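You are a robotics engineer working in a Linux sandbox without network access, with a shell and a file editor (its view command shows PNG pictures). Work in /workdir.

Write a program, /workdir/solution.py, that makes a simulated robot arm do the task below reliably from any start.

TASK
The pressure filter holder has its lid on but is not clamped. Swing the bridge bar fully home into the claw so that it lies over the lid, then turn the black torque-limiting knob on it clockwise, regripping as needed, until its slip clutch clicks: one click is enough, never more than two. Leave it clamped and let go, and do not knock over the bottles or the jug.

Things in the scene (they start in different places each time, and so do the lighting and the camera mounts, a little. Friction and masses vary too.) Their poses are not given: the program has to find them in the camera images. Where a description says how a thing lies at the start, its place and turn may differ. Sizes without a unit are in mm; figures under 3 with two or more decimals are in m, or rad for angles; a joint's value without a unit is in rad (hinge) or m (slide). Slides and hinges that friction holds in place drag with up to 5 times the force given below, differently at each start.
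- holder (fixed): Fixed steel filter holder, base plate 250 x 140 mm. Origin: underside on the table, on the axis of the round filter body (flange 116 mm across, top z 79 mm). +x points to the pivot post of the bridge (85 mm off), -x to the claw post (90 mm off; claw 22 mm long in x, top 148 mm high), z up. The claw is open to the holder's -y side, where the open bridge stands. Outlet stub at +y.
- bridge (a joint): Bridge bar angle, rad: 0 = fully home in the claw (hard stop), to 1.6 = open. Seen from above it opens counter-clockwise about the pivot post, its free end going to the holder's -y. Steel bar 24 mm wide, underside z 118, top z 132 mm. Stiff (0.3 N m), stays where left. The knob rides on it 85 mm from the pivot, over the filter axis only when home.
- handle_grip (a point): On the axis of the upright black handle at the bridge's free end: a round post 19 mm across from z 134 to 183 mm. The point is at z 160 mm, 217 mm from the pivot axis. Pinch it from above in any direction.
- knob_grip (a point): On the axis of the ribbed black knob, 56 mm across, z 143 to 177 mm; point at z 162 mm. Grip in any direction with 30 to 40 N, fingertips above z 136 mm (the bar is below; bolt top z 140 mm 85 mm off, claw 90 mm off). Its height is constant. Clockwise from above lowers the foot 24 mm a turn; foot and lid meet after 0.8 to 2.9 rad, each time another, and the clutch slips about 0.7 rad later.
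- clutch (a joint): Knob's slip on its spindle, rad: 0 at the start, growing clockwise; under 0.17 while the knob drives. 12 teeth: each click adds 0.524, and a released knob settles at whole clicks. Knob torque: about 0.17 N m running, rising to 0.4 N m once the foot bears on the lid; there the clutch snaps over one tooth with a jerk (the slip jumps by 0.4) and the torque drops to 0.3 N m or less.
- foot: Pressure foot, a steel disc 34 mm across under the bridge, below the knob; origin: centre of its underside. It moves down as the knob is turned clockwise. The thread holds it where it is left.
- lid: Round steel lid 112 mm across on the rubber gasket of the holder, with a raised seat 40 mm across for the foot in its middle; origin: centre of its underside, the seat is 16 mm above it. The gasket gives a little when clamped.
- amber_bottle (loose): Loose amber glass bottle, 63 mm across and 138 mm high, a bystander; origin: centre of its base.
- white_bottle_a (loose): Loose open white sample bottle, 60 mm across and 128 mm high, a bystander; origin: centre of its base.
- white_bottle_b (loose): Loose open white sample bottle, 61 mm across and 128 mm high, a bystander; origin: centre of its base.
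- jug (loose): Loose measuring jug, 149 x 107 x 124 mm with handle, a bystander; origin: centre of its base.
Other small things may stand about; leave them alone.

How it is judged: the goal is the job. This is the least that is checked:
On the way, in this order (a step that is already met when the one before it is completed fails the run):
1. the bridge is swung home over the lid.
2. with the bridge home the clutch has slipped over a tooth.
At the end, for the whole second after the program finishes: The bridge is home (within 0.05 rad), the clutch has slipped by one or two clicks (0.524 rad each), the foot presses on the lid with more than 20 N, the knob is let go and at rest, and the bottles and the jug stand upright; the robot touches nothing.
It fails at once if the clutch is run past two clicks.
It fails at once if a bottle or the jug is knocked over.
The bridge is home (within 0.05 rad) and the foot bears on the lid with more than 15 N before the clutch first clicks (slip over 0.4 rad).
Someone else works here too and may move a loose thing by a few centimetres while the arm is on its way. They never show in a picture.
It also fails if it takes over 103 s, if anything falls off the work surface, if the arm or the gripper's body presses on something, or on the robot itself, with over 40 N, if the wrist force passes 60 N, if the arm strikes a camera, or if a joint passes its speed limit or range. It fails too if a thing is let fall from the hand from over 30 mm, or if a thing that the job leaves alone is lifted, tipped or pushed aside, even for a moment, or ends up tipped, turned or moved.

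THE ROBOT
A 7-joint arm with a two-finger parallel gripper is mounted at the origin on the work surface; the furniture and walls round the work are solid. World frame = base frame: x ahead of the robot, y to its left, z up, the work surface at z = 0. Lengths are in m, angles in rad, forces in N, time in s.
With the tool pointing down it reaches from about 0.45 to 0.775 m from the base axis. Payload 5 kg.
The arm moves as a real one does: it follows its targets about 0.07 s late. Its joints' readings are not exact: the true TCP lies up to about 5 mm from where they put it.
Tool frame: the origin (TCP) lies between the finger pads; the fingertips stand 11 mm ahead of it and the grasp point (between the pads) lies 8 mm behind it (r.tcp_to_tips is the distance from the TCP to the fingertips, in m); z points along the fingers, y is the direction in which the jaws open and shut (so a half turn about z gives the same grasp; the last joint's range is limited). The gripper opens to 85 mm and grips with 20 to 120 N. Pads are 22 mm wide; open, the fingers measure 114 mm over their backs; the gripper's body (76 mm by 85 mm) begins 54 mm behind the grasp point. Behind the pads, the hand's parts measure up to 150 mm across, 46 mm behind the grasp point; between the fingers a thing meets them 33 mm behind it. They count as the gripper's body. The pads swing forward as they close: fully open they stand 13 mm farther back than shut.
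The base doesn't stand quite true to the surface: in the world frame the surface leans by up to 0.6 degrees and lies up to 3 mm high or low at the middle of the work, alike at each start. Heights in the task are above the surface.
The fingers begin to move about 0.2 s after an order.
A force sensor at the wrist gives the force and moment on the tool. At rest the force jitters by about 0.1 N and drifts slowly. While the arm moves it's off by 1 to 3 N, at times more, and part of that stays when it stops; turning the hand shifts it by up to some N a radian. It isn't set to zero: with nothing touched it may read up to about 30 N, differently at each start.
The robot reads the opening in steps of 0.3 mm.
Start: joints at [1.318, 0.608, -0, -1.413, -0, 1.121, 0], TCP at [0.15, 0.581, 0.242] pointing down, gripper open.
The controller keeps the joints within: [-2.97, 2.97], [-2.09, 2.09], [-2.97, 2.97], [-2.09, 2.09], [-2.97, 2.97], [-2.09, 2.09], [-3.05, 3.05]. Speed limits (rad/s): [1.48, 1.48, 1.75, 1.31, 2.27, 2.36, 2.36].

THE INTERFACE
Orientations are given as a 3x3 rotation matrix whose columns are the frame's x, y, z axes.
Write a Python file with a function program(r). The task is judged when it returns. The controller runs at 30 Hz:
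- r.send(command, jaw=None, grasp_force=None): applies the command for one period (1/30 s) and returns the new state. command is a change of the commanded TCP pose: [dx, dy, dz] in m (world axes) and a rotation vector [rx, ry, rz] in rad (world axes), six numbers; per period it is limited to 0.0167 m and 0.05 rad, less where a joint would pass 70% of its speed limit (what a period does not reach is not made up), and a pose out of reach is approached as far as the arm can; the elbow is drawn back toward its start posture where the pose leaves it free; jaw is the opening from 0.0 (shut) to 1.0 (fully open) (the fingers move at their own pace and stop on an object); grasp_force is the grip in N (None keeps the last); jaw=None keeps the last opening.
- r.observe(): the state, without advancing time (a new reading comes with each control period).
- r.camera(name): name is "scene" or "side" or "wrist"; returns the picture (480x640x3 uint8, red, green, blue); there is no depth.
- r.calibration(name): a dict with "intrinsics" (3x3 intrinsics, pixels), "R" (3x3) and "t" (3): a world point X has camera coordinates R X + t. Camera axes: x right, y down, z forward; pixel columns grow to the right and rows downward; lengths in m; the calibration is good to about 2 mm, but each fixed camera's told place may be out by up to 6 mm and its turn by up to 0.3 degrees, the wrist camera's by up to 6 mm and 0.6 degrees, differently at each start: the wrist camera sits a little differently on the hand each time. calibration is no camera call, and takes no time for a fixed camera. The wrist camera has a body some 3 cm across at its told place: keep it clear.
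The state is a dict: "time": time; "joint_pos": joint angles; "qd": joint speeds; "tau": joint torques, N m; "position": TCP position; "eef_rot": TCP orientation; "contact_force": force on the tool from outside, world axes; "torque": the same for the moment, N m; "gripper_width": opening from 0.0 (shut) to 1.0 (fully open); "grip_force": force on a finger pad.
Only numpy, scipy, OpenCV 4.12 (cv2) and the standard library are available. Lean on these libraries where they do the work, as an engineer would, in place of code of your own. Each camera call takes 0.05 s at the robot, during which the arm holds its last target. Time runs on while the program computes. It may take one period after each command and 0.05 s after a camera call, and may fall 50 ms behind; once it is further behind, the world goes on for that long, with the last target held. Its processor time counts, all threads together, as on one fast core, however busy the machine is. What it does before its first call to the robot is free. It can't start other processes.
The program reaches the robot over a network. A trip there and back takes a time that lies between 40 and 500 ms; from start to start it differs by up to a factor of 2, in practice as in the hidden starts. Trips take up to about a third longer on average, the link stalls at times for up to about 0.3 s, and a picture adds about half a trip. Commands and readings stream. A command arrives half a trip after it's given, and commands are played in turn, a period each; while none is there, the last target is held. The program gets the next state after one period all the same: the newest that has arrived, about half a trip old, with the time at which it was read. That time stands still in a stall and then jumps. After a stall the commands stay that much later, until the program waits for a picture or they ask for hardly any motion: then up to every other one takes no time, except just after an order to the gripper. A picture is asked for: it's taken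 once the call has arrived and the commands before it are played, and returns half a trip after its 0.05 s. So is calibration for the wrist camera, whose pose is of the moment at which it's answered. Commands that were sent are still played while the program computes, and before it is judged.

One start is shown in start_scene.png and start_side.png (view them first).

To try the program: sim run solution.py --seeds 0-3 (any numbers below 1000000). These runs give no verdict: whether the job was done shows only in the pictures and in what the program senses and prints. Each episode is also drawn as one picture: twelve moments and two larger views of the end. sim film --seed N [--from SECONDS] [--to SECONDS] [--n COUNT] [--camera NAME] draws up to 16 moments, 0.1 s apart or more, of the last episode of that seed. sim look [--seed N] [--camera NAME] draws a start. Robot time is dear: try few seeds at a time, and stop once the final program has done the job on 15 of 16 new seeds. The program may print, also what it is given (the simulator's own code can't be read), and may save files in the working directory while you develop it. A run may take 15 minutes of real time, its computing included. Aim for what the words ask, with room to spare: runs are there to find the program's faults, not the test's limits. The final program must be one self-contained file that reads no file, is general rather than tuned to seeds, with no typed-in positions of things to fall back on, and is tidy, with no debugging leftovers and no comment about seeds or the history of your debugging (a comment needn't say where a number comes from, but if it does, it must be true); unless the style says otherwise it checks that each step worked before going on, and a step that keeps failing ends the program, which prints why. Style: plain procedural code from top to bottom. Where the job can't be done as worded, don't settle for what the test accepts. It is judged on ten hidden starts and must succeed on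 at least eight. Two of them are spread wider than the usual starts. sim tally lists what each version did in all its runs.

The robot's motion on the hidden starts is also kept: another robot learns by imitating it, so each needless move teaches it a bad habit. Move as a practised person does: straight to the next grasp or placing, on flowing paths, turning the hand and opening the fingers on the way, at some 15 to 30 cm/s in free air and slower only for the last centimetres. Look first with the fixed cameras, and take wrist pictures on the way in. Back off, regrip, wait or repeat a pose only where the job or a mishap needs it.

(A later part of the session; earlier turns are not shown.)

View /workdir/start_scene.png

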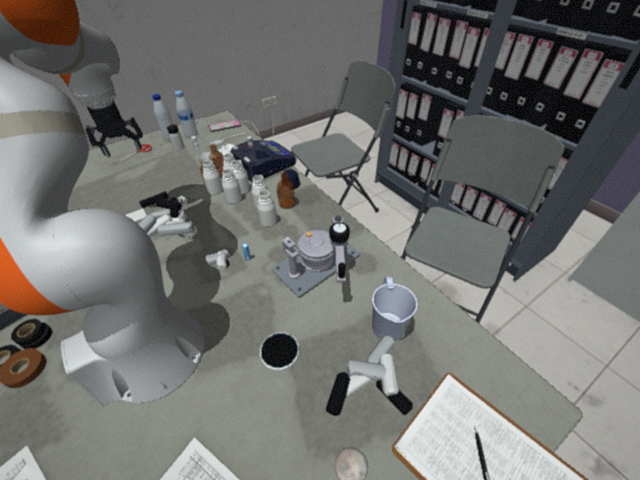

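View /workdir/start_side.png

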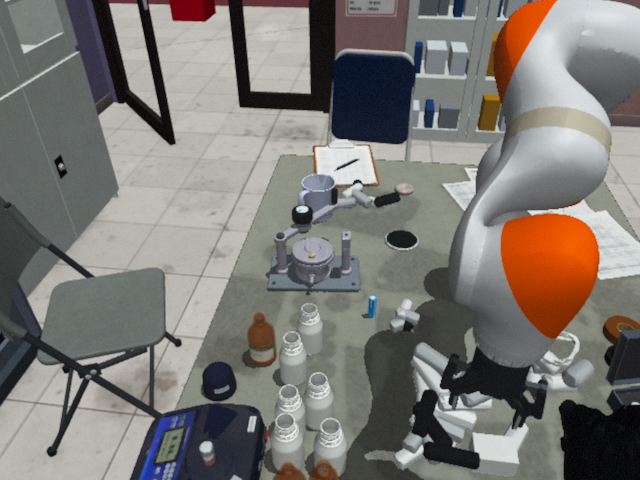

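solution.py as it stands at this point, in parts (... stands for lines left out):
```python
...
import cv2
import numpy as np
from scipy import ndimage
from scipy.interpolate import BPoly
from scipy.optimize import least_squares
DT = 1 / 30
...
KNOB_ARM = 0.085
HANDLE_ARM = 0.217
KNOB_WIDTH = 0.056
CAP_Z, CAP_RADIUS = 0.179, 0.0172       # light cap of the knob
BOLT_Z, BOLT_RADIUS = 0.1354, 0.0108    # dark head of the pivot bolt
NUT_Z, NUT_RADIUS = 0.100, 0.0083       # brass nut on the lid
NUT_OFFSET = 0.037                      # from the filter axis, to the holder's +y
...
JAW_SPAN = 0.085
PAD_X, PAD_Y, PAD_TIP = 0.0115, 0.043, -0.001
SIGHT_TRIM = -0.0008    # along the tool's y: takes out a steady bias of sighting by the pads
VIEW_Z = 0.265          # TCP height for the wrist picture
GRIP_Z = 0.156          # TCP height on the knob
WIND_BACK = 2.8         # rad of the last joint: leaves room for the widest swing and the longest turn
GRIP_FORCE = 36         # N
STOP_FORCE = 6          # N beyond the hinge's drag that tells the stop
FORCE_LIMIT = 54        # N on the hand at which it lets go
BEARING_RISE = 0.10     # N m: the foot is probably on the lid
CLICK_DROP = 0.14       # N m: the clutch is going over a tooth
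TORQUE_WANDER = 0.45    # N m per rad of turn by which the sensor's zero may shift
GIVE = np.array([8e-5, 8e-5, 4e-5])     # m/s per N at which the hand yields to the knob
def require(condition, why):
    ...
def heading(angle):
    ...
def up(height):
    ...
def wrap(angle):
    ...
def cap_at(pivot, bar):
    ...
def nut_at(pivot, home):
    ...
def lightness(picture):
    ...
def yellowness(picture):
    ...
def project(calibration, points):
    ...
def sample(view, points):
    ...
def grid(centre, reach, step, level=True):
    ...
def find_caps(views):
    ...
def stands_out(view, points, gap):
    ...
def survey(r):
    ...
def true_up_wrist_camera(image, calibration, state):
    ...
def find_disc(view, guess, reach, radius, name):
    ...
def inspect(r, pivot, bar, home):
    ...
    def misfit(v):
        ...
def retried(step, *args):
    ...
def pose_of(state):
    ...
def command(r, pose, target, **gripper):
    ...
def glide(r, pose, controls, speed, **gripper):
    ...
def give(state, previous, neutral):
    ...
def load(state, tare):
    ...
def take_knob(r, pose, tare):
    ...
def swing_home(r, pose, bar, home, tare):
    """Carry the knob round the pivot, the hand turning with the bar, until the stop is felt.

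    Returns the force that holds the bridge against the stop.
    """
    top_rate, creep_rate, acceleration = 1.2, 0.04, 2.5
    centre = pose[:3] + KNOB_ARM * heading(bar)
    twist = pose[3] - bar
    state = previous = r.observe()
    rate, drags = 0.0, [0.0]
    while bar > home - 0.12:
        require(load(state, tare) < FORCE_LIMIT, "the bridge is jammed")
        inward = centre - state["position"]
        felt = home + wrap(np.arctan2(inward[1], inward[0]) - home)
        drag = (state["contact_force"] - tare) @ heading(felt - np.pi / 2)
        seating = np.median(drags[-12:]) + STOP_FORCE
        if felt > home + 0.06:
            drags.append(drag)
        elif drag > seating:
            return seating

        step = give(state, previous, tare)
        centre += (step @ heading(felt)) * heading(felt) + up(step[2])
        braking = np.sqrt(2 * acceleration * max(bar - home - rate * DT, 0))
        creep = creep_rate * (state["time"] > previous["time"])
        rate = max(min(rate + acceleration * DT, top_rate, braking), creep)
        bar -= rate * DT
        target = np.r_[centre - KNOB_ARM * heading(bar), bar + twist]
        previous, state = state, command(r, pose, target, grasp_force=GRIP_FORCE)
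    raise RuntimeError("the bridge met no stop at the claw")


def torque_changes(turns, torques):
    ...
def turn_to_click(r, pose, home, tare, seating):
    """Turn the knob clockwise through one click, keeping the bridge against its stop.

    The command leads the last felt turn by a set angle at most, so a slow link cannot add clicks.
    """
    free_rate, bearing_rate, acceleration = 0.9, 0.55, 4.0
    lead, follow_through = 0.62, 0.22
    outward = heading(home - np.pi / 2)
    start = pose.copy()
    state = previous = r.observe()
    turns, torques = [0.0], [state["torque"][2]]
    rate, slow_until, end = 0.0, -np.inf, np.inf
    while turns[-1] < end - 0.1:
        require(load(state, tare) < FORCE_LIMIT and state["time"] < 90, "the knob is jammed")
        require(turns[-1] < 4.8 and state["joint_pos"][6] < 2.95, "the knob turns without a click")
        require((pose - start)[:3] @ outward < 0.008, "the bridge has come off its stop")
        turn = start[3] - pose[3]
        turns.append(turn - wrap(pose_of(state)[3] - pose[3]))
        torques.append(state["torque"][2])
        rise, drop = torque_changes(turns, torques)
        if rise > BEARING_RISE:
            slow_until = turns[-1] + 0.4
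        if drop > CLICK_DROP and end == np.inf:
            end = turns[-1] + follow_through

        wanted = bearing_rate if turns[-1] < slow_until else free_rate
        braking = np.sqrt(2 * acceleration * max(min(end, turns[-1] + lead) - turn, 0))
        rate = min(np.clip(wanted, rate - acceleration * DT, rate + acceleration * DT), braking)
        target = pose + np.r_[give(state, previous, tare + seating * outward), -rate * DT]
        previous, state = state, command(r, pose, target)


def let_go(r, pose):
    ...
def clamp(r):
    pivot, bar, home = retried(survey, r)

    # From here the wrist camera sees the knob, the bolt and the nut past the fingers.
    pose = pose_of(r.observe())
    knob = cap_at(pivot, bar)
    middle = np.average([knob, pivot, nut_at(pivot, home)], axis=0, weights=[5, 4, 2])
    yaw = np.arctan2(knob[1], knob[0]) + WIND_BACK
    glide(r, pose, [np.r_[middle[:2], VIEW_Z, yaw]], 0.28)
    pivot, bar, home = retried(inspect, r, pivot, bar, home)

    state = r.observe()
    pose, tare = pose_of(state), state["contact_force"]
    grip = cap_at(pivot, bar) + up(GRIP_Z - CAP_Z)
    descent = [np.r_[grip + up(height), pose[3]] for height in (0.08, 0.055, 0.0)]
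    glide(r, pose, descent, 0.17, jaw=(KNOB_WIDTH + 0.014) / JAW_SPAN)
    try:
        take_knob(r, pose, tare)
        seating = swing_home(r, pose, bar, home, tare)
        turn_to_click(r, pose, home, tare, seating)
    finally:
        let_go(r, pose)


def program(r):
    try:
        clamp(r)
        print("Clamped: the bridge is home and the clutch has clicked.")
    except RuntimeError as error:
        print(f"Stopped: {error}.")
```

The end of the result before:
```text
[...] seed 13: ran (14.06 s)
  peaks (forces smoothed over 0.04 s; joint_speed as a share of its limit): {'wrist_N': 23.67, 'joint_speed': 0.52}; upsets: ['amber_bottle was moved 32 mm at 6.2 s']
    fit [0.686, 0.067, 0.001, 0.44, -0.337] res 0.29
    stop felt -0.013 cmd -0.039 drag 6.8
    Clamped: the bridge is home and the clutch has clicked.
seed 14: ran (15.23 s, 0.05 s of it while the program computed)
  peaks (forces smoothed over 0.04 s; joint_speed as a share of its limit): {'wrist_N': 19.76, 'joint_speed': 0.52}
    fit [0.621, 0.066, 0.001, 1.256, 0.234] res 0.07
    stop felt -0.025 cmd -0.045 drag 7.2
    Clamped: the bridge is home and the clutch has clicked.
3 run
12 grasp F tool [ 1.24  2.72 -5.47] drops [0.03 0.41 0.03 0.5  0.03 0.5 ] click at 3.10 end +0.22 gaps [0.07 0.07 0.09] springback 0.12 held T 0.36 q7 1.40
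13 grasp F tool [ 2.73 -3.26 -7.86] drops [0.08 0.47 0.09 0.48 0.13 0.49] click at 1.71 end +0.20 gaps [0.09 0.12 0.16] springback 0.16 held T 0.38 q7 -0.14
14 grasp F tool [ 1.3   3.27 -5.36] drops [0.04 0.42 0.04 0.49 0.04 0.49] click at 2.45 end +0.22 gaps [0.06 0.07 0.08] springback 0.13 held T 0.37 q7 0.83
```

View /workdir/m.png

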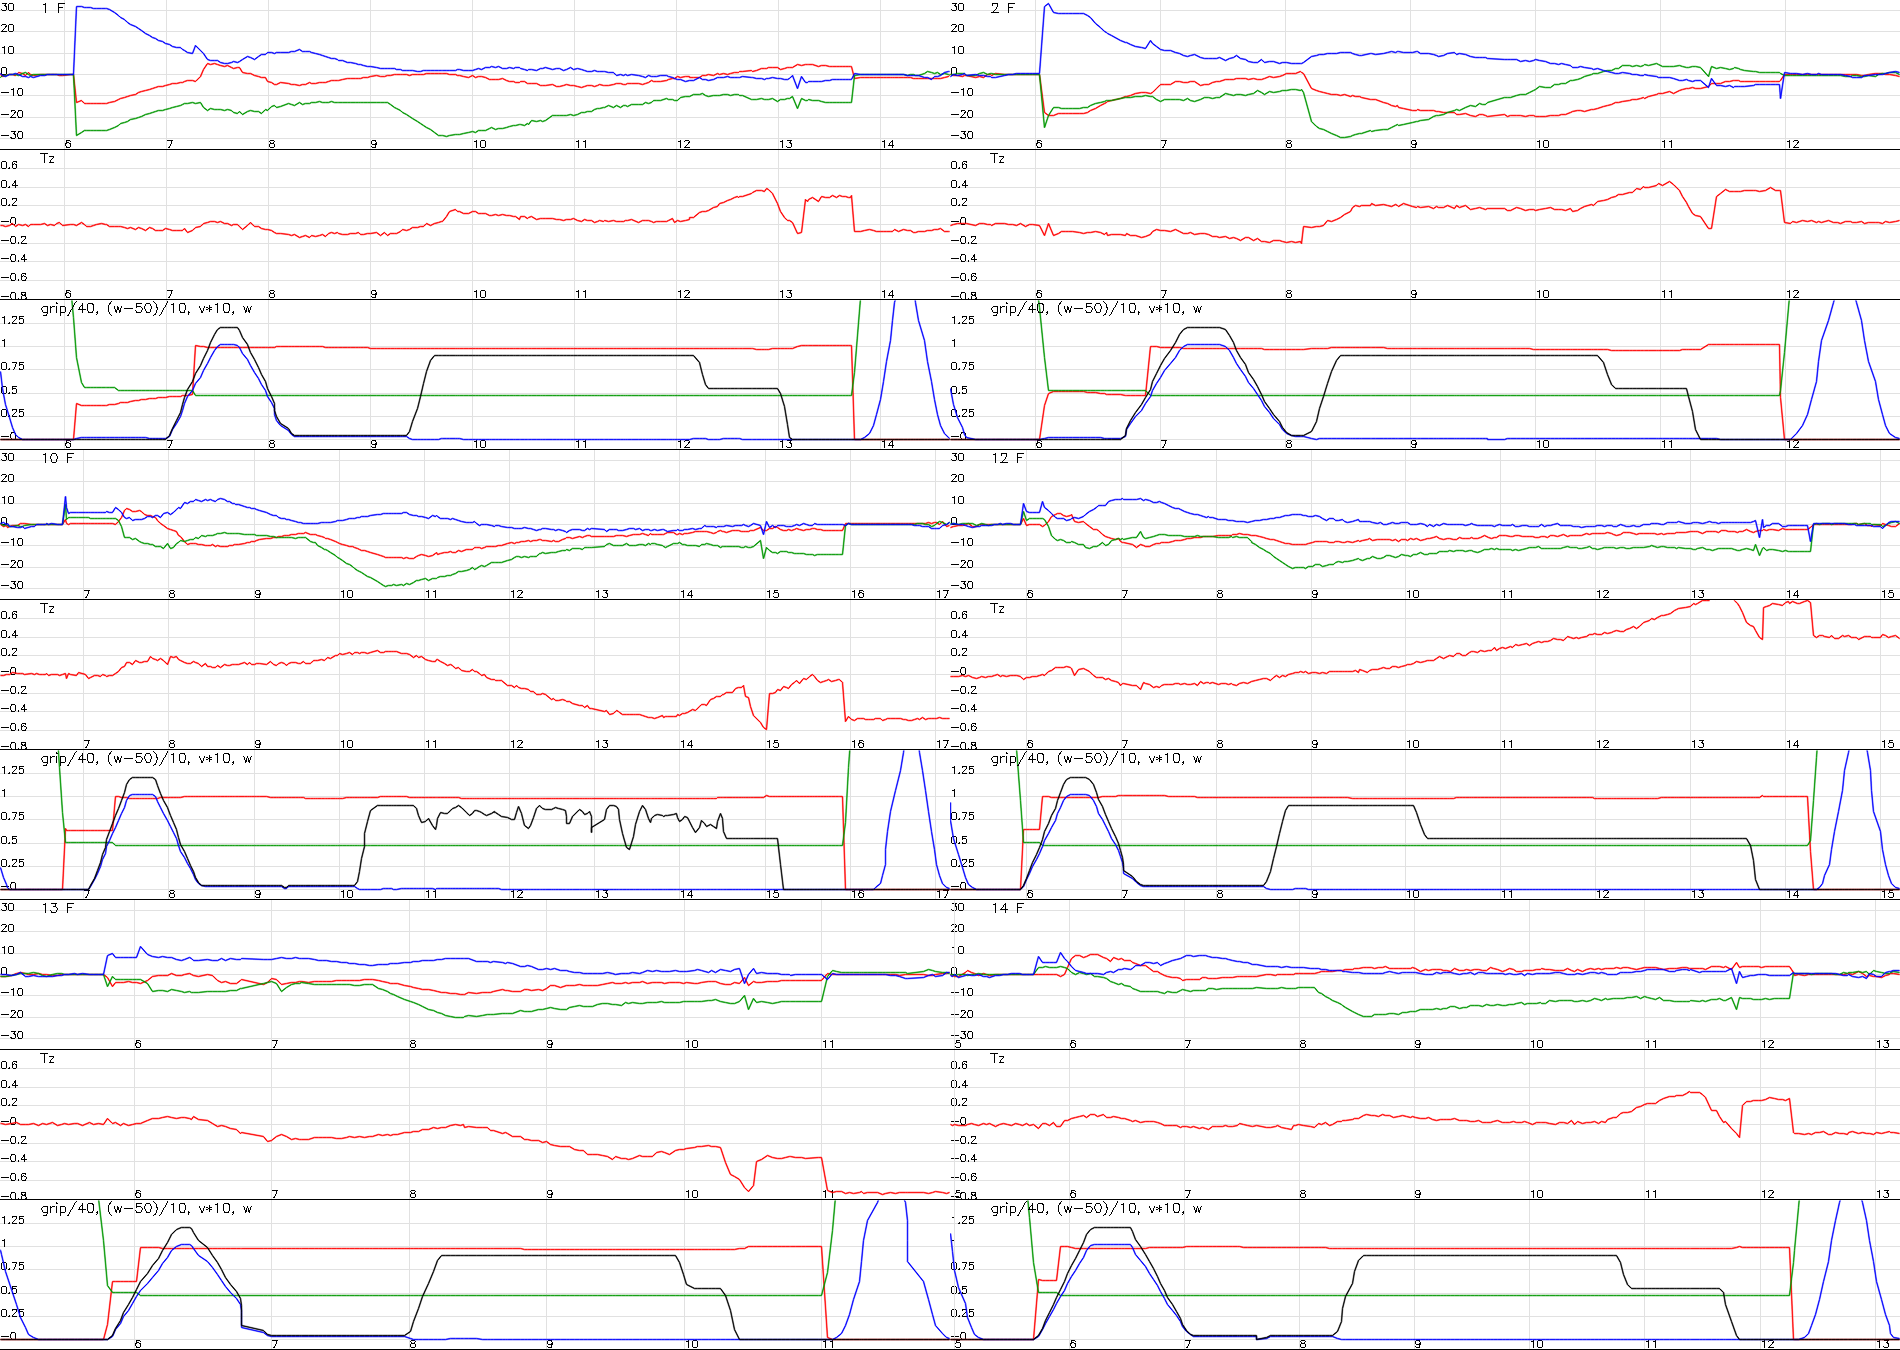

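```bash
cd /workdir; python3 - <<'E'
s=open('solution.py').read()
s=s.replace('weights=[5, 4, 2]','weights=[5, 4, 3]')
s=s.replace('''        elif drag > seating:
''','''        elif drag > seating:
            print(f"The bridge is on its stop, {felt - home:+.3f} rad from where home was seen.")
''').replace('''            end = turns[-1] + follow_through
''','''            print(f"The clutch clicks after {turns[-1]:.2f} rad: the torque drops by {drop:.2f} N m.")
            end = turns[-1] + follow_through
''').replace('print("Clamped: the bridge is home and the clutch has clicked.")','print("Clamped and let go.")')
open('solution.py','w').write(s)
E
cat solution.py; sim run solution.py --seeds 1000-1015 > o.txt; grep -v -e drawn -e printed o.txt | sed 's/peaks (.*limit): //'
python3 - <<'E'
import cv2,glob,numpy as np
t=[cv2.resize(cv2.imread(glob.glob(f'/workdir/pics/film_*_{s}.png')[0])[675:],(640,240),interpolation=cv2.INTER_AREA) for s in range(1000,1016)]
t+=[t[0]*0]*2
cv2.imwrite('/workdir/m.png',np.vstack([np.hstack(t[i:i+3]) for i in range(0,18,3)]))
E
```

View /workdir/m.png

```text
"""Clamp the pressure filter holder.

The hand takes the knob once, with the wrist wound back. In that one grip it swings the
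bridge against the stop in the claw and turns the knob until the clutch clicks. (At home
the bridge's handle is often too near the robot's base to be reached from above.)

A pose is [x, y, z, yaw] of the TCP with the tool pointing down. A view is (image, calibration).
"""
import cv2
import numpy as np
from scipy import ndimage
from scipy.interpolate import BPoly
from scipy.optimize import least_squares

DT = 1 / 30

# The holder (m): distances from the pivot axis, and the round parts seen from above.
KNOB_ARM = 0.085
HANDLE_ARM = 0.217
KNOB_WIDTH = 0.056
CAP_Z, CAP_RADIUS = 0.179, 0.0172       # light cap of the knob
BOLT_Z, BOLT_RADIUS = 0.1354, 0.0108    # dark head of the pivot bolt
NUT_Z, NUT_RADIUS = 0.100, 0.0083       # brass nut on the lid
NUT_OFFSET = 0.037                      # from the filter axis, to the holder's +y

# The hand (m): full opening, and the inner face of an open pad in the tool frame.
JAW_SPAN = 0.085
PAD_X, PAD_Y, PAD_TIP = 0.0115, 0.043, -0.001
SIGHT_TRIM = -0.0008    # along the tool's y: takes out a steady bias of sighting by the pads

VIEW_Z = 0.265          # TCP height for the wrist picture
GRIP_Z = 0.156          # TCP height on the knob
WIND_BACK = 2.8         # rad of the last joint: leaves room for the widest swing and the longest turn
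GRIP_FORCE = 36         # N
STOP_FORCE = 6          # N beyond the hinge's drag that tells the stop
FORCE_LIMIT = 54        # N on the hand at which it lets go
BEARING_RISE = 0.10     # N m: the foot is probably on the lid
CLICK_DROP = 0.14       # N m: the clutch is going over a tooth
TORQUE_WANDER = 0.45    # N m per rad of turn by which the sensor's zero may shift
GIVE = np.array([8e-5, 8e-5, 4e-5])     # m/s per N at which the hand yields to the knob


def require(condition, why):
    if not condition:
        raise RuntimeError(why)


def heading(angle):
    """Level unit vector(s) at the given angle(s) from the world's x."""
    return np.stack([np.cos(angle), np.sin(angle), np.zeros_like(angle)], axis=-1)


def up(height):
    return np.array([0.0, 0.0, height])


def wrap(angle):
    return (angle + np.pi) % (2 * np.pi) - np.pi


def cap_at(pivot, bar):
    """pivot: foot of the pivot axis on the table; bar: direction from the knob to the pivot."""
    return pivot - KNOB_ARM * heading(bar) + up(CAP_Z)


def nut_at(pivot, home):
    """home: direction of the holder's +x, which is the bar's direction at the stop."""
    return pivot - KNOB_ARM * heading(home) + NUT_OFFSET * heading(home + np.pi / 2) + up(NUT_Z)


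# ---------------------------------------------------------------- seeing

def lightness(picture):
    """Log brightness, so that differences hardly depend on the lighting."""
    return cv2.GaussianBlur(np.log(picture.mean(axis=2, dtype=np.float32) + 15), (0, 0), 0.6)


def yellowness(picture):
    logs = np.log(picture[..., 1:].astype(np.float32) + 40)
    return cv2.GaussianBlur(logs[..., 0] - logs[..., 1], (0, 0), 0.6)


def project(calibration, points):
    """Pixels of an (n, m, 3) array of world points."""
    matrix = calibration["intrinsics"] @ np.column_stack([calibration["R"], calibration["t"]])
    return cv2.perspectiveTransform(points, matrix)


def sample(view, points):
    """Image values at an (n, m, 3) array of world points."""
    image, calibration = view
    pixels = project(calibration, points).astype(np.float32)
    return cv2.remap(image, pixels, None, cv2.INTER_LINEAR, borderMode=cv2.BORDER_REPLICATE)


def grid(centre, reach, step, level=True):
    """Points round a centre: a level square, or else a cube."""
    axis = np.arange(-reach, reach + step / 2, step)
    return centre + np.stack(np.meshgrid(axis, axis, [0.0] if level else axis), axis=-1).reshape(-1, 3)


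def find_caps(views):
    """The light cap in its black ring, where each fixed camera puts it."""
    cell, slack = 0.002, 7      # slack: cells by which a camera may be off
    x, y = np.meshgrid(np.arange(0.25, 0.9, cell), np.arange(-0.45, 0.45, cell))
    plane = np.dstack([x, y, np.full_like(x, CAP_Z)])
    radius = cell * np.hypot(*np.mgrid[-14:15, -14:15])
    disc, ring = radius < 0.012, (radius > 0.021) & (radius < 0.025)
    scores = []
    for view in views:
        plan = sample(view, plane)
        rim = cv2.filter2D(plan, -1, ring / ring.sum())
        spread = np.sqrt(np.maximum(cv2.filter2D(plan ** 2, -1, ring / ring.sum()) - rim ** 2, 0))
        scores.append(cv2.filter2D(plan, -1, disc / disc.sum()) - rim - spread)
    agreed = np.min([ndimage.maximum_filter(score, 2 * slack + 1) for score in scores], axis=0)
    require(agreed.max() > 0.15, "the fixed cameras do not show the knob")
    best = plane.reshape(-1, 3)[agreed.argmax()]
    near = np.abs(plane - best).max(axis=2) < (slack + 0.5) * cell
    return [plane[near][score[near].argmax()] for score in scores]


def stands_out(view, points, gap):
    """How much higher the image is at the points than on both sides of them, as the camera looks."""
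    camera = -view[1]["R"].T @ view[1]["t"]
    aside = np.cross(points.mean(axis=(0, 1)) - camera, up(1))
    aside *= gap / np.linalg.norm(aside)
    return sample(view, points) - np.maximum(sample(view, points - aside), sample(view, points + aside))


def survey(r):
    """Rough pivot, bar direction and home direction from the fixed cameras."""
    shots = [(r.camera(name), r.calibration(name)) for name in ("scene", "side")]
    views = [(lightness(picture), calibration) for picture, calibration in shots]
    caps = find_caps(views)

    # Every bar direction and opening about the knob is scored on the handle, the bolt and the nut.
    bars = np.arange(-np.pi, np.pi, 0.02)[:, None]
    homes = bars - np.arange(0.0, 1.7, 0.03)
    post = np.linspace(up(0.142), up(0.178), 6)
    score = np.zeros_like(homes)
    for (picture, calibration), (light, _), cap in zip(shots, views, caps):
        pivots = cap + KNOB_ARM * heading(bars) - up(CAP_Z)
        handle = stands_out((-light, calibration), pivots - HANDLE_ARM * heading(bars) + post, 0.016)
        bolt = stands_out((-light, calibration), pivots + up(BOLT_Z), 0.014)
        nut = stands_out((yellowness(picture), calibration), nut_at(pivots, homes), 0.016)
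        score += np.tanh(handle.clip(0) / 0.6).mean(axis=1, keepdims=True)
        score += 0.5 * np.tanh(bolt.clip(0) / 0.4) + np.tanh(nut.clip(0) / 0.25)
    require(score.max() > 1.6, "the fixed cameras do not show the bridge and the lid")
    i, j = np.unravel_index(score.argmax(), score.shape)
    return np.mean(caps, axis=0) + KNOB_ARM * heading(bars[i, 0]) - up(CAP_Z), bars[i, 0], homes[i, j]


def true_up_wrist_camera(image, calibration, state):
    """Shift the told camera place until the outlines of the dark, open pads fall where they are seen."""
    across, along = np.linspace(-0.008, 0.008, 8), PAD_TIP - np.linspace(0.003, 0.024, 8)
    outline = [([x, y, PAD_TIP], [0, 0, 2.5]) for y in (-PAD_Y, PAD_Y) for x in across]
    outline += [([side * PAD_X, y, z], [side, 0, 0]) for y in (-PAD_Y, PAD_Y) for side in (-1, 1) for z in along]
    edges, outward = np.swapaxes(outline, 0, 1) @ state["eef_rot"].T
    view, shift = (image, calibration), np.zeros(3)
    for reach, step, gap in ((0.009, 0.001, 0.001), (0.0015, 0.00025, 0.0004)):
        shifts = grid(shift, reach, step, level=False)
        points = state["position"] + edges - shifts[:, None]
        score = np.tanh(sample(view, points + gap * outward) - sample(view, points - gap * outward)).mean(axis=1)
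        shift = shifts[score.argmax()]
    require(score.max() > 0.1, "the wrist camera does not show the fingers")
    shift = shift + SIGHT_TRIM * state["eef_rot"][:, 1]
    return dict(calibration, t=calibration["t"] - calibration["R"] @ shift)


def find_disc(view, guess, reach, radius, name):
    """Centre of the level disc, higher in the image than its surround, that lies near the guess."""
    spokes = heading(np.linspace(0, 2 * np.pi, 40, endpoint=False))
    for span, step, gap in ((reach, 0.001, 0.0015), (0.002, 0.0001, 0.0006)):
        centres = grid(guess, span, step)[:, None]
        contrast = sample(view, centres + (radius - gap) * spokes) - sample(view, centres + (radius + gap) * spokes)
        score = np.arcsinh(contrast / 0.1).mean(axis=1)
        guess = centres[score.argmax(), 0]
    require(score.max() > 0.4, f"the wrist camera does not show the {name}")
    return guess


def inspect(r, pivot, bar, home):
    """Exact pivot, bar direction and home direction from a wrist picture."""
    calibration = r.calibration("wrist")    # asked first, so that the arm has settled for the picture
    picture = r.camera("wrist")
    light = lightness(picture)
    calibration = true_up_wrist_camera(light, calibration, r.observe())
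    cap = find_disc((light, calibration), cap_at(pivot, bar), 0.028, CAP_RADIUS, "knob")
    pivot = pivot + cap - cap_at(pivot, bar)
    bolt = find_disc((-light, calibration), pivot + up(BOLT_Z), 0.012, BOLT_RADIUS, "pivot bolt")
    nut = find_disc((yellowness(picture), calibration), nut_at(pivot, home), 0.025, NUT_RADIUS, "lid")
    seen = project(calibration, np.array([[cap, bolt, nut]]))

    def misfit(v):
        marks = np.array([[cap_at(v[:3], v[3]), v[:3] + up(BOLT_Z), nut_at(v[:3], v[4])]])
        return np.r_[(project(calibration, marks) - seen).ravel(), v[2] / 0.01]

    fit = least_squares(misfit, np.r_[pivot, bar, home])
    require(np.abs(fit.fun).max() < 3, "the wrist picture does not fit the holder's shape")
    return fit.x[:3], fit.x[3], fit.x[4]


def retried(step, *args):
    """Run a looking step, with fresh pictures if it fails."""
    for _ in range(2):
        try:
            return step(*args)
        except RuntimeError as error:
            print(f"Looking again: {error}.")
    return step(*args)


# ---------------------------------------------------------------- moving

def pose_of(state):
    return np.r_[state["position"], np.arctan2(state["eef_rot"][1, 0], state["eef_rot"][0, 0])]


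def command(r, pose, target, **gripper):
    """One period's move to the target; pose is the commanded pose and is kept up to date."""
    change = target - pose
    pose[:] = target
    return r.send([*change[:3], 0.0, 0.0, change[3]], **gripper)


def glide(r, pose, controls, speed, **gripper):
    """Follow the Bezier curve with these control poses at the given speed, easing in and out."""
    curve = BPoly(np.array([pose, *controls])[:, None], [0, 1])(np.linspace(0, 1, 200))
    way = np.r_[0, np.linalg.norm(np.diff(curve[:, :3], axis=0), axis=1).cumsum()]
    cruise = np.ones(int(way[-1] / speed / DT) + 1)
    progress = np.convolve(cruise, np.hanning(18)[1:-1]).cumsum()
    for distance in way[-1] * progress / progress[-1]:
        command(r, pose, np.array([np.interp(distance, way, column) for column in curve.T]), **gripper)


def give(state, previous, neutral):
    """The step that eases the force toward the neutral reading; none while the link stalls."""
    return GIVE * (state["contact_force"] - neutral) * DT * (state["time"] > previous["time"])


def load(state, tare):
    return np.linalg.norm(state["contact_force"] - tare)


# ---------------------------------------------------------------- the job

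def take_knob(r, pose, tare):
    """Close lightly on the knob, letting it centre the hand."""
    state = previous = r.observe()
    for _ in range(150):
        target = pose + np.r_[give(state, previous, tare), 0]
        previous, state = state, command(r, pose, target, jaw=0.0, grasp_force=20)
        on_knob = state["grip_force"] > 10 and abs(state["gripper_width"] * JAW_SPAN - KNOB_WIDTH) < 0.004
        if on_knob and load(state, tare) < 22:
            return
    raise RuntimeError("the fingers did not settle on the knob")


def swing_home(r, pose, bar, home, tare):
    """Carry the knob round the pivot, the hand turning with the bar, until the stop is felt.

    Returns the force that holds the bridge against the stop.
    """
    top_rate, creep_rate, acceleration = 1.2, 0.04, 2.5
    centre = pose[:3] + KNOB_ARM * heading(bar)
    twist = pose[3] - bar
    state = previous = r.observe()
    rate, drags = 0.0, [0.0]
    while bar > home - 0.12:
        require(load(state, tare) < FORCE_LIMIT, "the bridge is jammed")
        inward = centre - state["position"]
        felt = home + wrap(np.arctan2(inward[1], inward[0]) - home)
        drag = (state["contact_force"] - tare) @ heading(felt - np.pi / 2)
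        seating = np.median(drags[-12:]) + STOP_FORCE
        if felt > home + 0.06:
            drags.append(drag)
        elif drag > seating:
            print(f"The bridge is on its stop, {felt - home:+.3f} rad from where home was seen.")
            return seating

        step = give(state, previous, tare)
        centre += (step @ heading(felt)) * heading(felt) + up(step[2])
        braking = np.sqrt(2 * acceleration * max(bar - home - rate * DT, 0))
        creep = creep_rate * (state["time"] > previous["time"])
        rate = max(min(rate + acceleration * DT, top_rate, braking), creep)
        bar -= rate * DT
        target = np.r_[centre - KNOB_ARM * heading(bar), bar + twist]
        previous, state = state, command(r, pose, target, grasp_force=GRIP_FORCE)
    raise RuntimeError("the bridge met no stop at the claw")


def torque_changes(turns, torques):
    """Over the last 0.5 rad of turn: how far the torque has risen, and how far it has dropped sharply.

    Only such changes count, as the sensor's zero wanders while the hand turns.
    """
    since = turns[-1] - np.array(turns)
    gained = torques[-1] - np.array(torques)
    running = since <= np.clip(turns[-1] - 0.2, 0, 0.5)     # the first 0.2 rad take up the slack
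    return gained[running].max(), (-gained - TORQUE_WANDER * since)[since < 0.5].max()


def turn_to_click(r, pose, home, tare, seating):
    """Turn the knob clockwise through one click, keeping the bridge against its stop.

    The command leads the last felt turn by a set angle at most, so a slow link cannot add clicks.
    """
    free_rate, bearing_rate, acceleration = 0.9, 0.55, 4.0
    lead, follow_through = 0.62, 0.22
    outward = heading(home - np.pi / 2)
    start = pose.copy()
    state = previous = r.observe()
    turns, torques = [0.0], [state["torque"][2]]
    rate, slow_until, end = 0.0, -np.inf, np.inf
    while turns[-1] < end - 0.1:
        require(load(state, tare) < FORCE_LIMIT and state["time"] < 90, "the knob is jammed")
        require(turns[-1] < 4.8 and state["joint_pos"][6] < 2.95, "the knob turns without a click")
        require((pose - start)[:3] @ outward < 0.008, "the bridge has come off its stop")
        turn = start[3] - pose[3]
        turns.append(turn - wrap(pose_of(state)[3] - pose[3]))
        torques.append(state["torque"][2])
        rise, drop = torque_changes(turns, torques)
        if rise > BEARING_RISE:
            slow_until = turns[-1] + 0.4
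        if drop > CLICK_DROP and end == np.inf:
            print(f"The clutch clicks after {turns[-1]:.2f} rad: the torque drops by {drop:.2f} N m.")
            end = turns[-1] + follow_through

        wanted = bearing_rate if turns[-1] < slow_until else free_rate
        braking = np.sqrt(2 * acceleration * max(min(end, turns[-1] + lead) - turn, 0))
        rate = min(np.clip(wanted, rate - acceleration * DT, rate + acceleration * DT), braking)
        target = pose + np.r_[give(state, previous, tare + seating * outward), -rate * DT]
        previous, state = state, command(r, pose, target)


def let_go(r, pose):
    """Open the fingers and, once they are off the knob, lift the hand clear."""
    for _ in range(60):
        if command(r, pose, pose.copy(), jaw=1.0)["gripper_width"] * JAW_SPAN > KNOB_WIDTH + 0.004:
            glide(r, pose, [pose + np.r_[up(0.07), 0]], 0.2)
            return
    raise RuntimeError("the fingers do not open")


def clamp(r):
    pivot, bar, home = retried(survey, r)

    # From here the wrist camera sees the knob, the bolt and the nut past the fingers.
    pose = pose_of(r.observe())
    knob = cap_at(pivot, bar)
    middle = np.average([knob, pivot, nut_at(pivot, home)], axis=0, weights=[5, 4, 3])
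    yaw = np.arctan2(knob[1], knob[0]) + WIND_BACK
    glide(r, pose, [np.r_[middle[:2], VIEW_Z, yaw]], 0.28)
    pivot, bar, home = retried(inspect, r, pivot, bar, home)

    state = r.observe()
    pose, tare = pose_of(state), state["contact_force"]
    grip = cap_at(pivot, bar) + up(GRIP_Z - CAP_Z)
    descent = [np.r_[grip + up(height), pose[3]] for height in (0.08, 0.055, 0.0)]
    glide(r, pose, descent, 0.17, jaw=(KNOB_WIDTH + 0.014) / JAW_SPAN)
    try:
        take_knob(r, pose, tare)
        seating = swing_home(r, pose, bar, home, tare)
        turn_to_click(r, pose, home, tare, seating)
    finally:
        let_go(r, pose)


def program(r):
    try:
        clamp(r)
        print("Clamped and let go.")
    except RuntimeError as error:
        print(f"Stopped: {error}.")
seed 1000: ran (16.03 s, 0.06 s of it while the program computed)
  {'wrist_N': 20.69, 'joint_speed': 0.53}; upsets: ['amber_bottle was moved 30 mm at 7.2 s']
    The bridge is on its stop, -0.027 rad from where home was seen.
    The clutch clicks after 3.16 rad: the torque drops by 0.15 N m.
    Clamped and let go.
seed 1001: ran (17.28 s)
  {'wrist_N': 33.8, 'joint_speed': 0.5}
    The bridge is on its stop, -0.026 rad from where home was seen.
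    The clutch clicks after 3.15 rad: the torque drops by 0.16 N m.
    Clamped and let go.
seed 1002: ran (14.91 s, 0.05 s of it while the program computed)
  {'wrist_N': 26.64, 'joint_speed': 0.53}
    The bridge is on its stop, -0.025 rad from where home was seen.
    The clutch clicks after 2.45 rad: the torque drops by 0.16 N m.
    Clamped and let go.
seed 1003: ran (15.42 s, 0.07 s of it while the program computed)
  {'wrist_N': 28.06, 'joint_speed': 0.53}
    The bridge is on its stop, -0.032 rad from where home was seen.
    The clutch clicks after 2.09 rad: the torque drops by 0.19 N m.
    Clamped and let go.
seed 1004: ran (16.26 s, 0.06 s of it while the program computed)
  {'wrist_N': 31.92, 'joint_speed': 0.52}
    The bridge is on its stop, -0.023 rad from where home was seen.
    The clutch clicks after 1.89 rad: the torque drops by 0.16 N m.
    Clamped and let go.
seed 1005: ran (14.62 s, 0.05 s of it while the program computed)
  {'wrist_N': 23.59, 'joint_speed': 0.52}
    The bridge is on its stop, -0.031 rad from where home was seen.
    The clutch clicks after 1.57 rad: the torque drops by 0.14 N m.
    Clamped and let go.
seed 1006: ran (17.35 s)
  {'wrist_N': 29.85, 'joint_speed': 0.53}
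    The bridge is on its stop, -0.029 rad from where home was seen.
    The clutch clicks after 2.97 rad: the torque drops by 0.44 N m.
    Clamped and let go.
seed 1007: ran (14.92 s, 0.05 s of it while the program computed)
  {'wrist_N': 23.79, 'joint_speed': 0.55}; upsets: ['amber_bottle was moved 19 mm at 5.4 s']
    The bridge is on its stop, -0.023 rad from where home was seen.
    The clutch clicks after 1.77 rad: the torque drops by 0.19 N m.
    Clamped and let go.
seed 1008: ran (14.68 s, 0.05 s of it while the program computed)
  {'wrist_N': 26.64, 'joint_speed': 0.52}; upsets: ['amber_bottle was moved 19 mm at 7.6 s']
    The bridge is on its stop, -0.028 rad from where home was seen.
    The clutch clicks after 1.85 rad: the torque drops by 0.15 N m.
    Clamped and let go.
seed 1009: ran (16.76 s, 0.05 s of it while the program computed)
  {'wrist_N': 27.62, 'joint_speed': 0.52}
    The bridge is on its stop, -0.022 rad from where home was seen.
    The clutch clicks after 2.34 rad: the torque drops by 0.17 N m.
    Clamped and let go.
seed 1010: ran (15.68 s, 0.07 s of it while the program computed)
  {'wrist_N': 27.06, 'joint_speed': 0.52}
    The bridge is on its stop, -0.026 rad from where home was seen.
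    The clutch clicks after 2.04 rad: the torque drops by 0.14 N m.
    Clamped and let go.
seed 1011: ran (16.6 s)
  {'wrist_N': 30.06, 'joint_speed': 0.53}
    The bridge is on its stop, -0.019 rad from where home was seen.
    The clutch clicks after 2.75 rad: the torque drops by 0.16 N m.
    Clamped and let go.
seed 1012: ran (15.63 s)
  {'wrist_N': 28.84, 'joint_speed': 0.51}
    The bridge is on its stop, -0.029 rad from where home was seen.
    The clutch clicks after 2.20 rad: the torque drops by 0.16 N m.
    Clamped and let go.
seed 1013: ran (17.17 s)
  {'wrist_N': 27.25, 'joint_speed': 0.54}
    The bridge is on its stop, -0.024 rad from where home was seen.
    The clutch clicks after 3.07 rad: the torque drops by 0.20 N m.
    Clamped and let go.
seed 1014: ran (18.07 s, 0.05 s of it while the program computed)
  {'wrist_N': 23.8, 'joint_speed': 0.51}
    The bridge is on its stop, -0.027 rad from where home was seen.
    The clutch clicks after 3.08 rad: the torque drops by 0.22 N m.
    Clamped and let go.
seed 1015: ran (15.78 s, 0.05 s of it while the program computed)
  {'wrist_N': 24.75, 'joint_speed': 0.52}
    The bridge is on its stop, -0.022 rad from where home was seen.
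    The clutch clicks after 3.28 rad: the torque drops by 0.23 N m.
    Clamped and let go.
16 run
```

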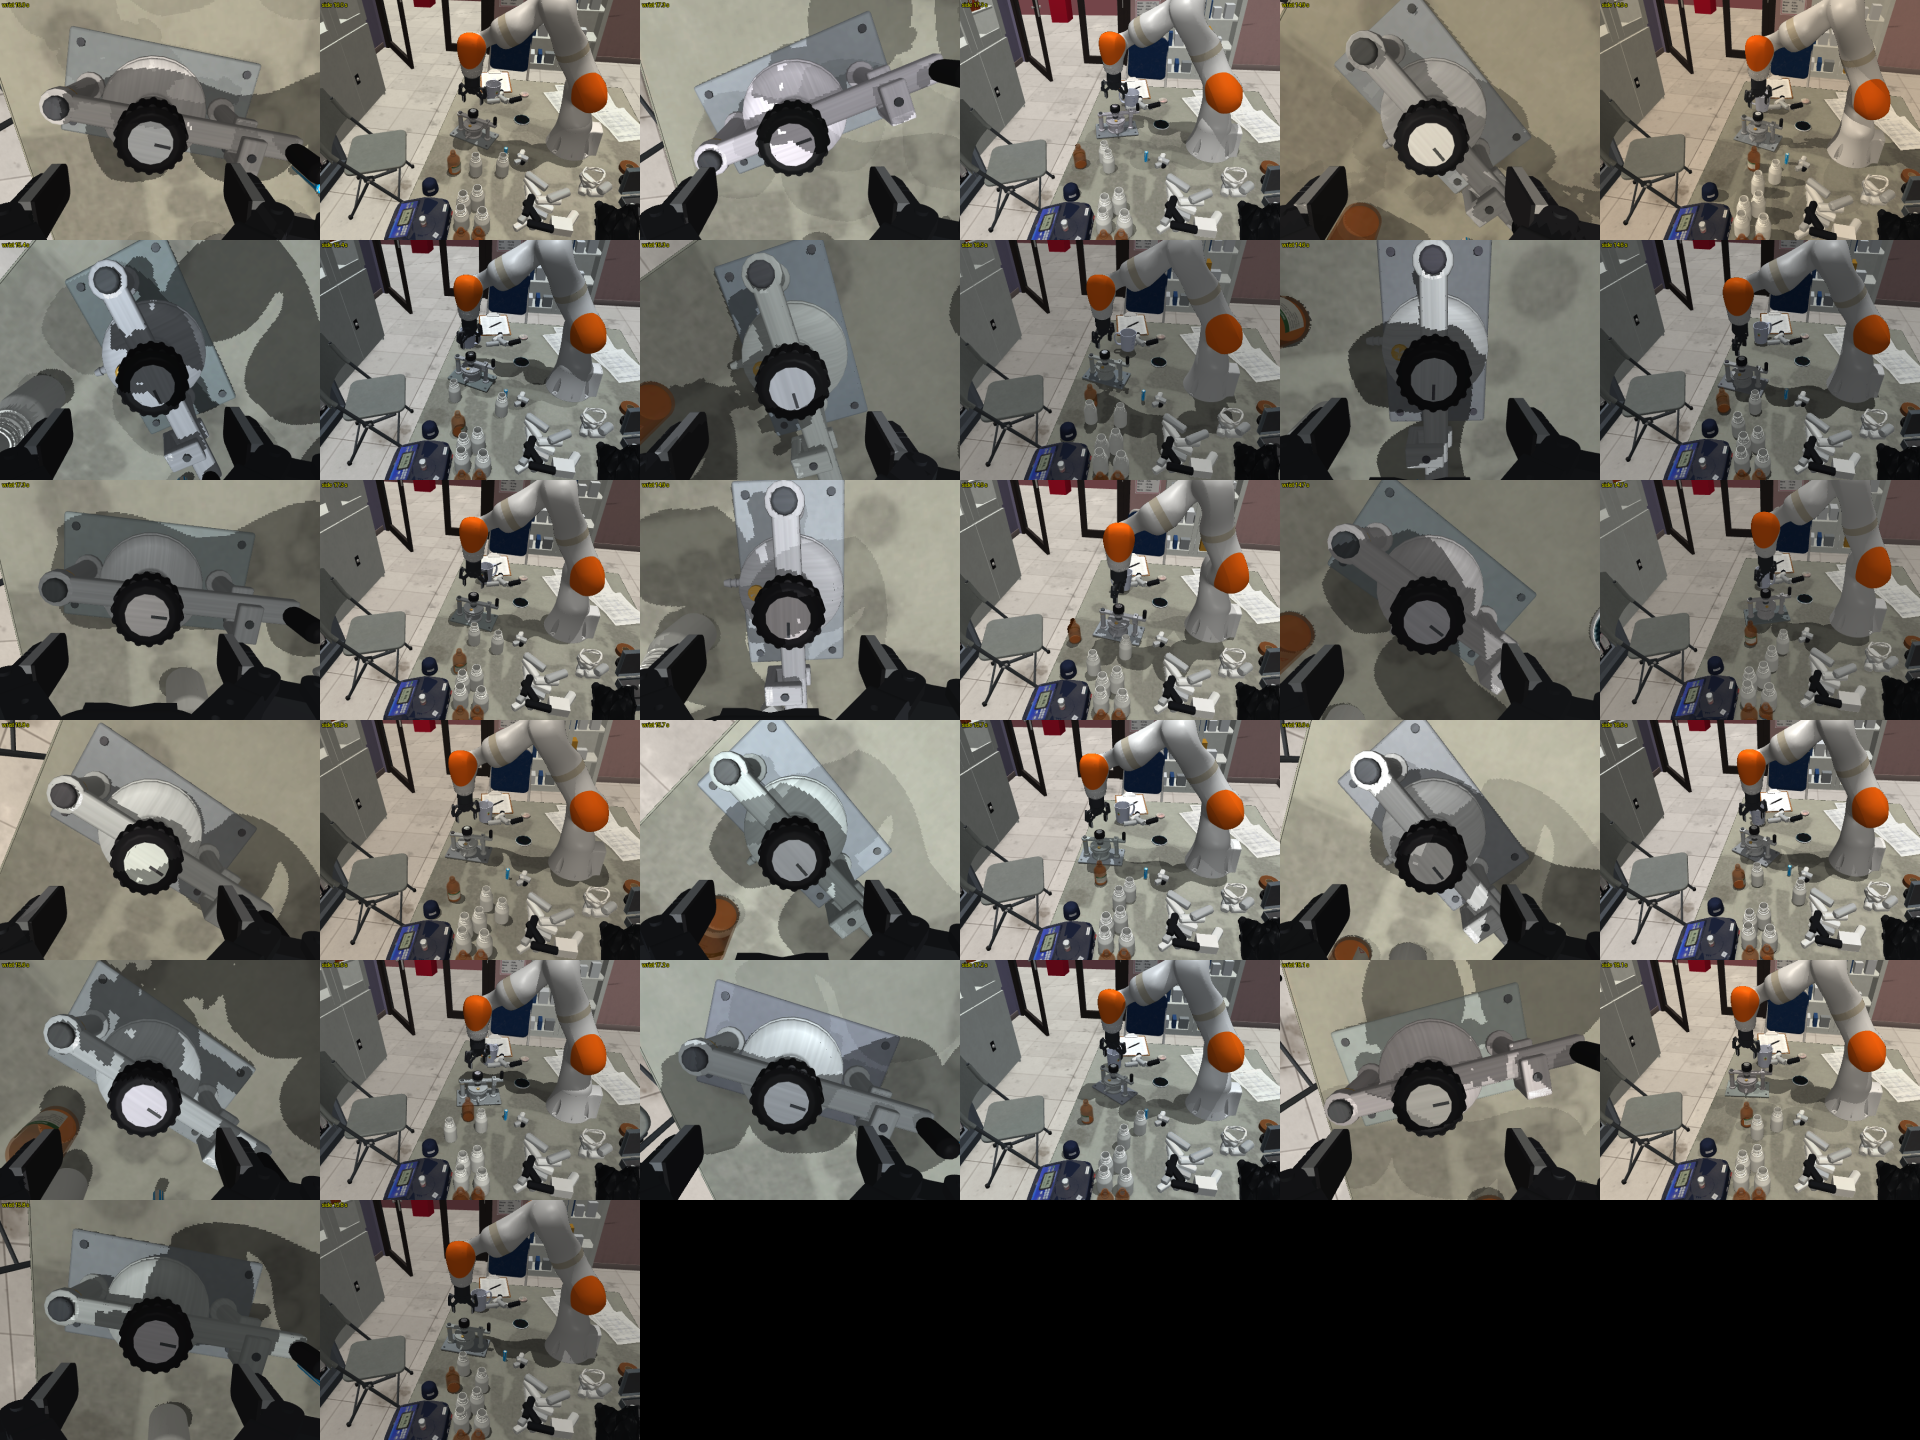

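```bash
cd /workdir; cp $(sim film --seed 1007 --from 5.0 --to 6.0 --n 6 --camera side | awk '{print $NF}') f.png; sim tally
```

View /workdir/f.png

```text
versions 1-1: 2 runs
version 2, grab.py: 16 runs, on seeds 0-15; peak wrist force 0 N, highest fall 0 mm, largest shift of a thing to be left alone 0 mm
version 3, e1.py: 4 runs, on seeds 0-3; peak wrist force 4 N, highest fall 0 mm, largest shift of a thing to be left alone 0 mm
version 4, e2.py: 4 runs, on seeds 0-3; peak wrist force 54 N, highest fall 0 mm, largest shift of a thing to be left alone 0 mm
version 5, dev.py: 4 runs, on seeds 0-3; peak wrist force 32 N, highest fall 0 mm, largest shift of a thing to be left alone 0 mm
version 6, dev.py: 2 runs, on seeds 1-2; peak wrist force 58 N, highest fall 0 mm, largest shift of a thing to be left alone 0 mm
version 7, dev.py: 1 runs, on seeds 3; peak wrist force 41 N, highest fall 0 mm, largest shift of a thing to be left alone 0 mm
version 8, dev.py: 1 runs, on seeds 5; peak wrist force 27 N, highest fall 0 mm, largest shift of a thing to be left alone 0 mm
version 9, dev.py: 8 runs, on seeds 4-11; peak wrist force 31 N, highest fall 0 mm, largest shift of a thing to be left alone 0 mm
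version 10, dev.py: 2 runs, on seeds 1-2; peak wrist force 42 N, highest fall 0 mm, largest shift of a thing to be left alone 0 mm
version 11, dev.py: 1 runs, on seeds 10; peak wrist force 33 N, highest fall 0 mm, largest shift of a thing to be left alone 0 mm
version 12, dev.py: 3 runs, on seeds 12-14; peak wrist force 24 N, highest fall 0 mm, largest shift of a thing to be left alone 0 mm
version 13, solution.py as it stands: 16 runs, on seeds 1000-1015; peak wrist force 34 N, highest fall 0 mm, largest shift of a thing to be left alone 0 mm
```

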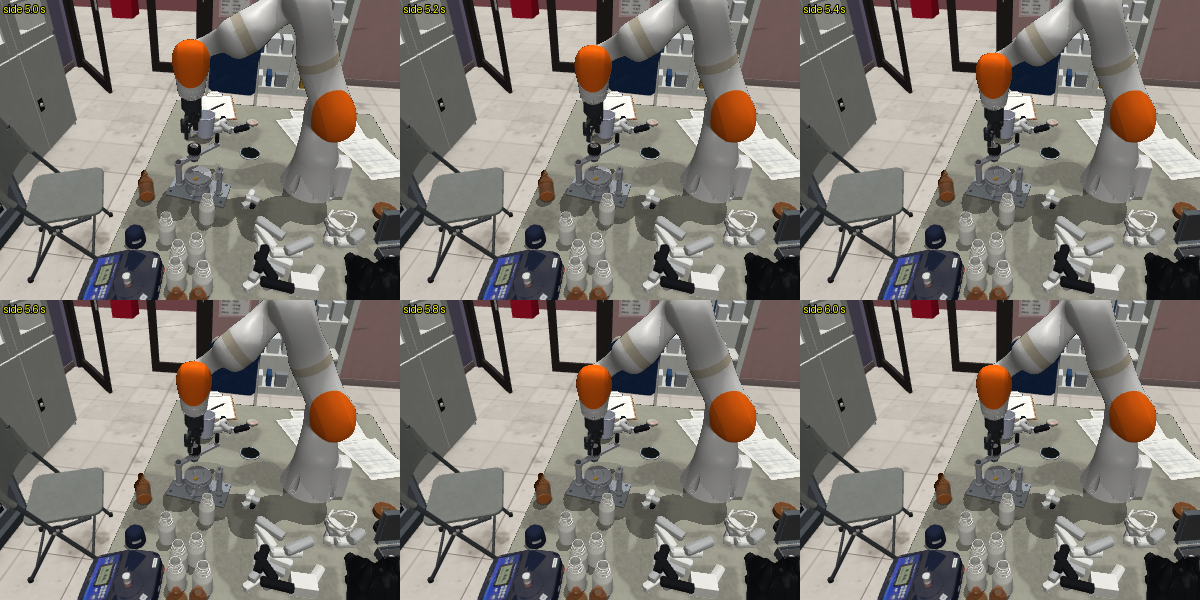

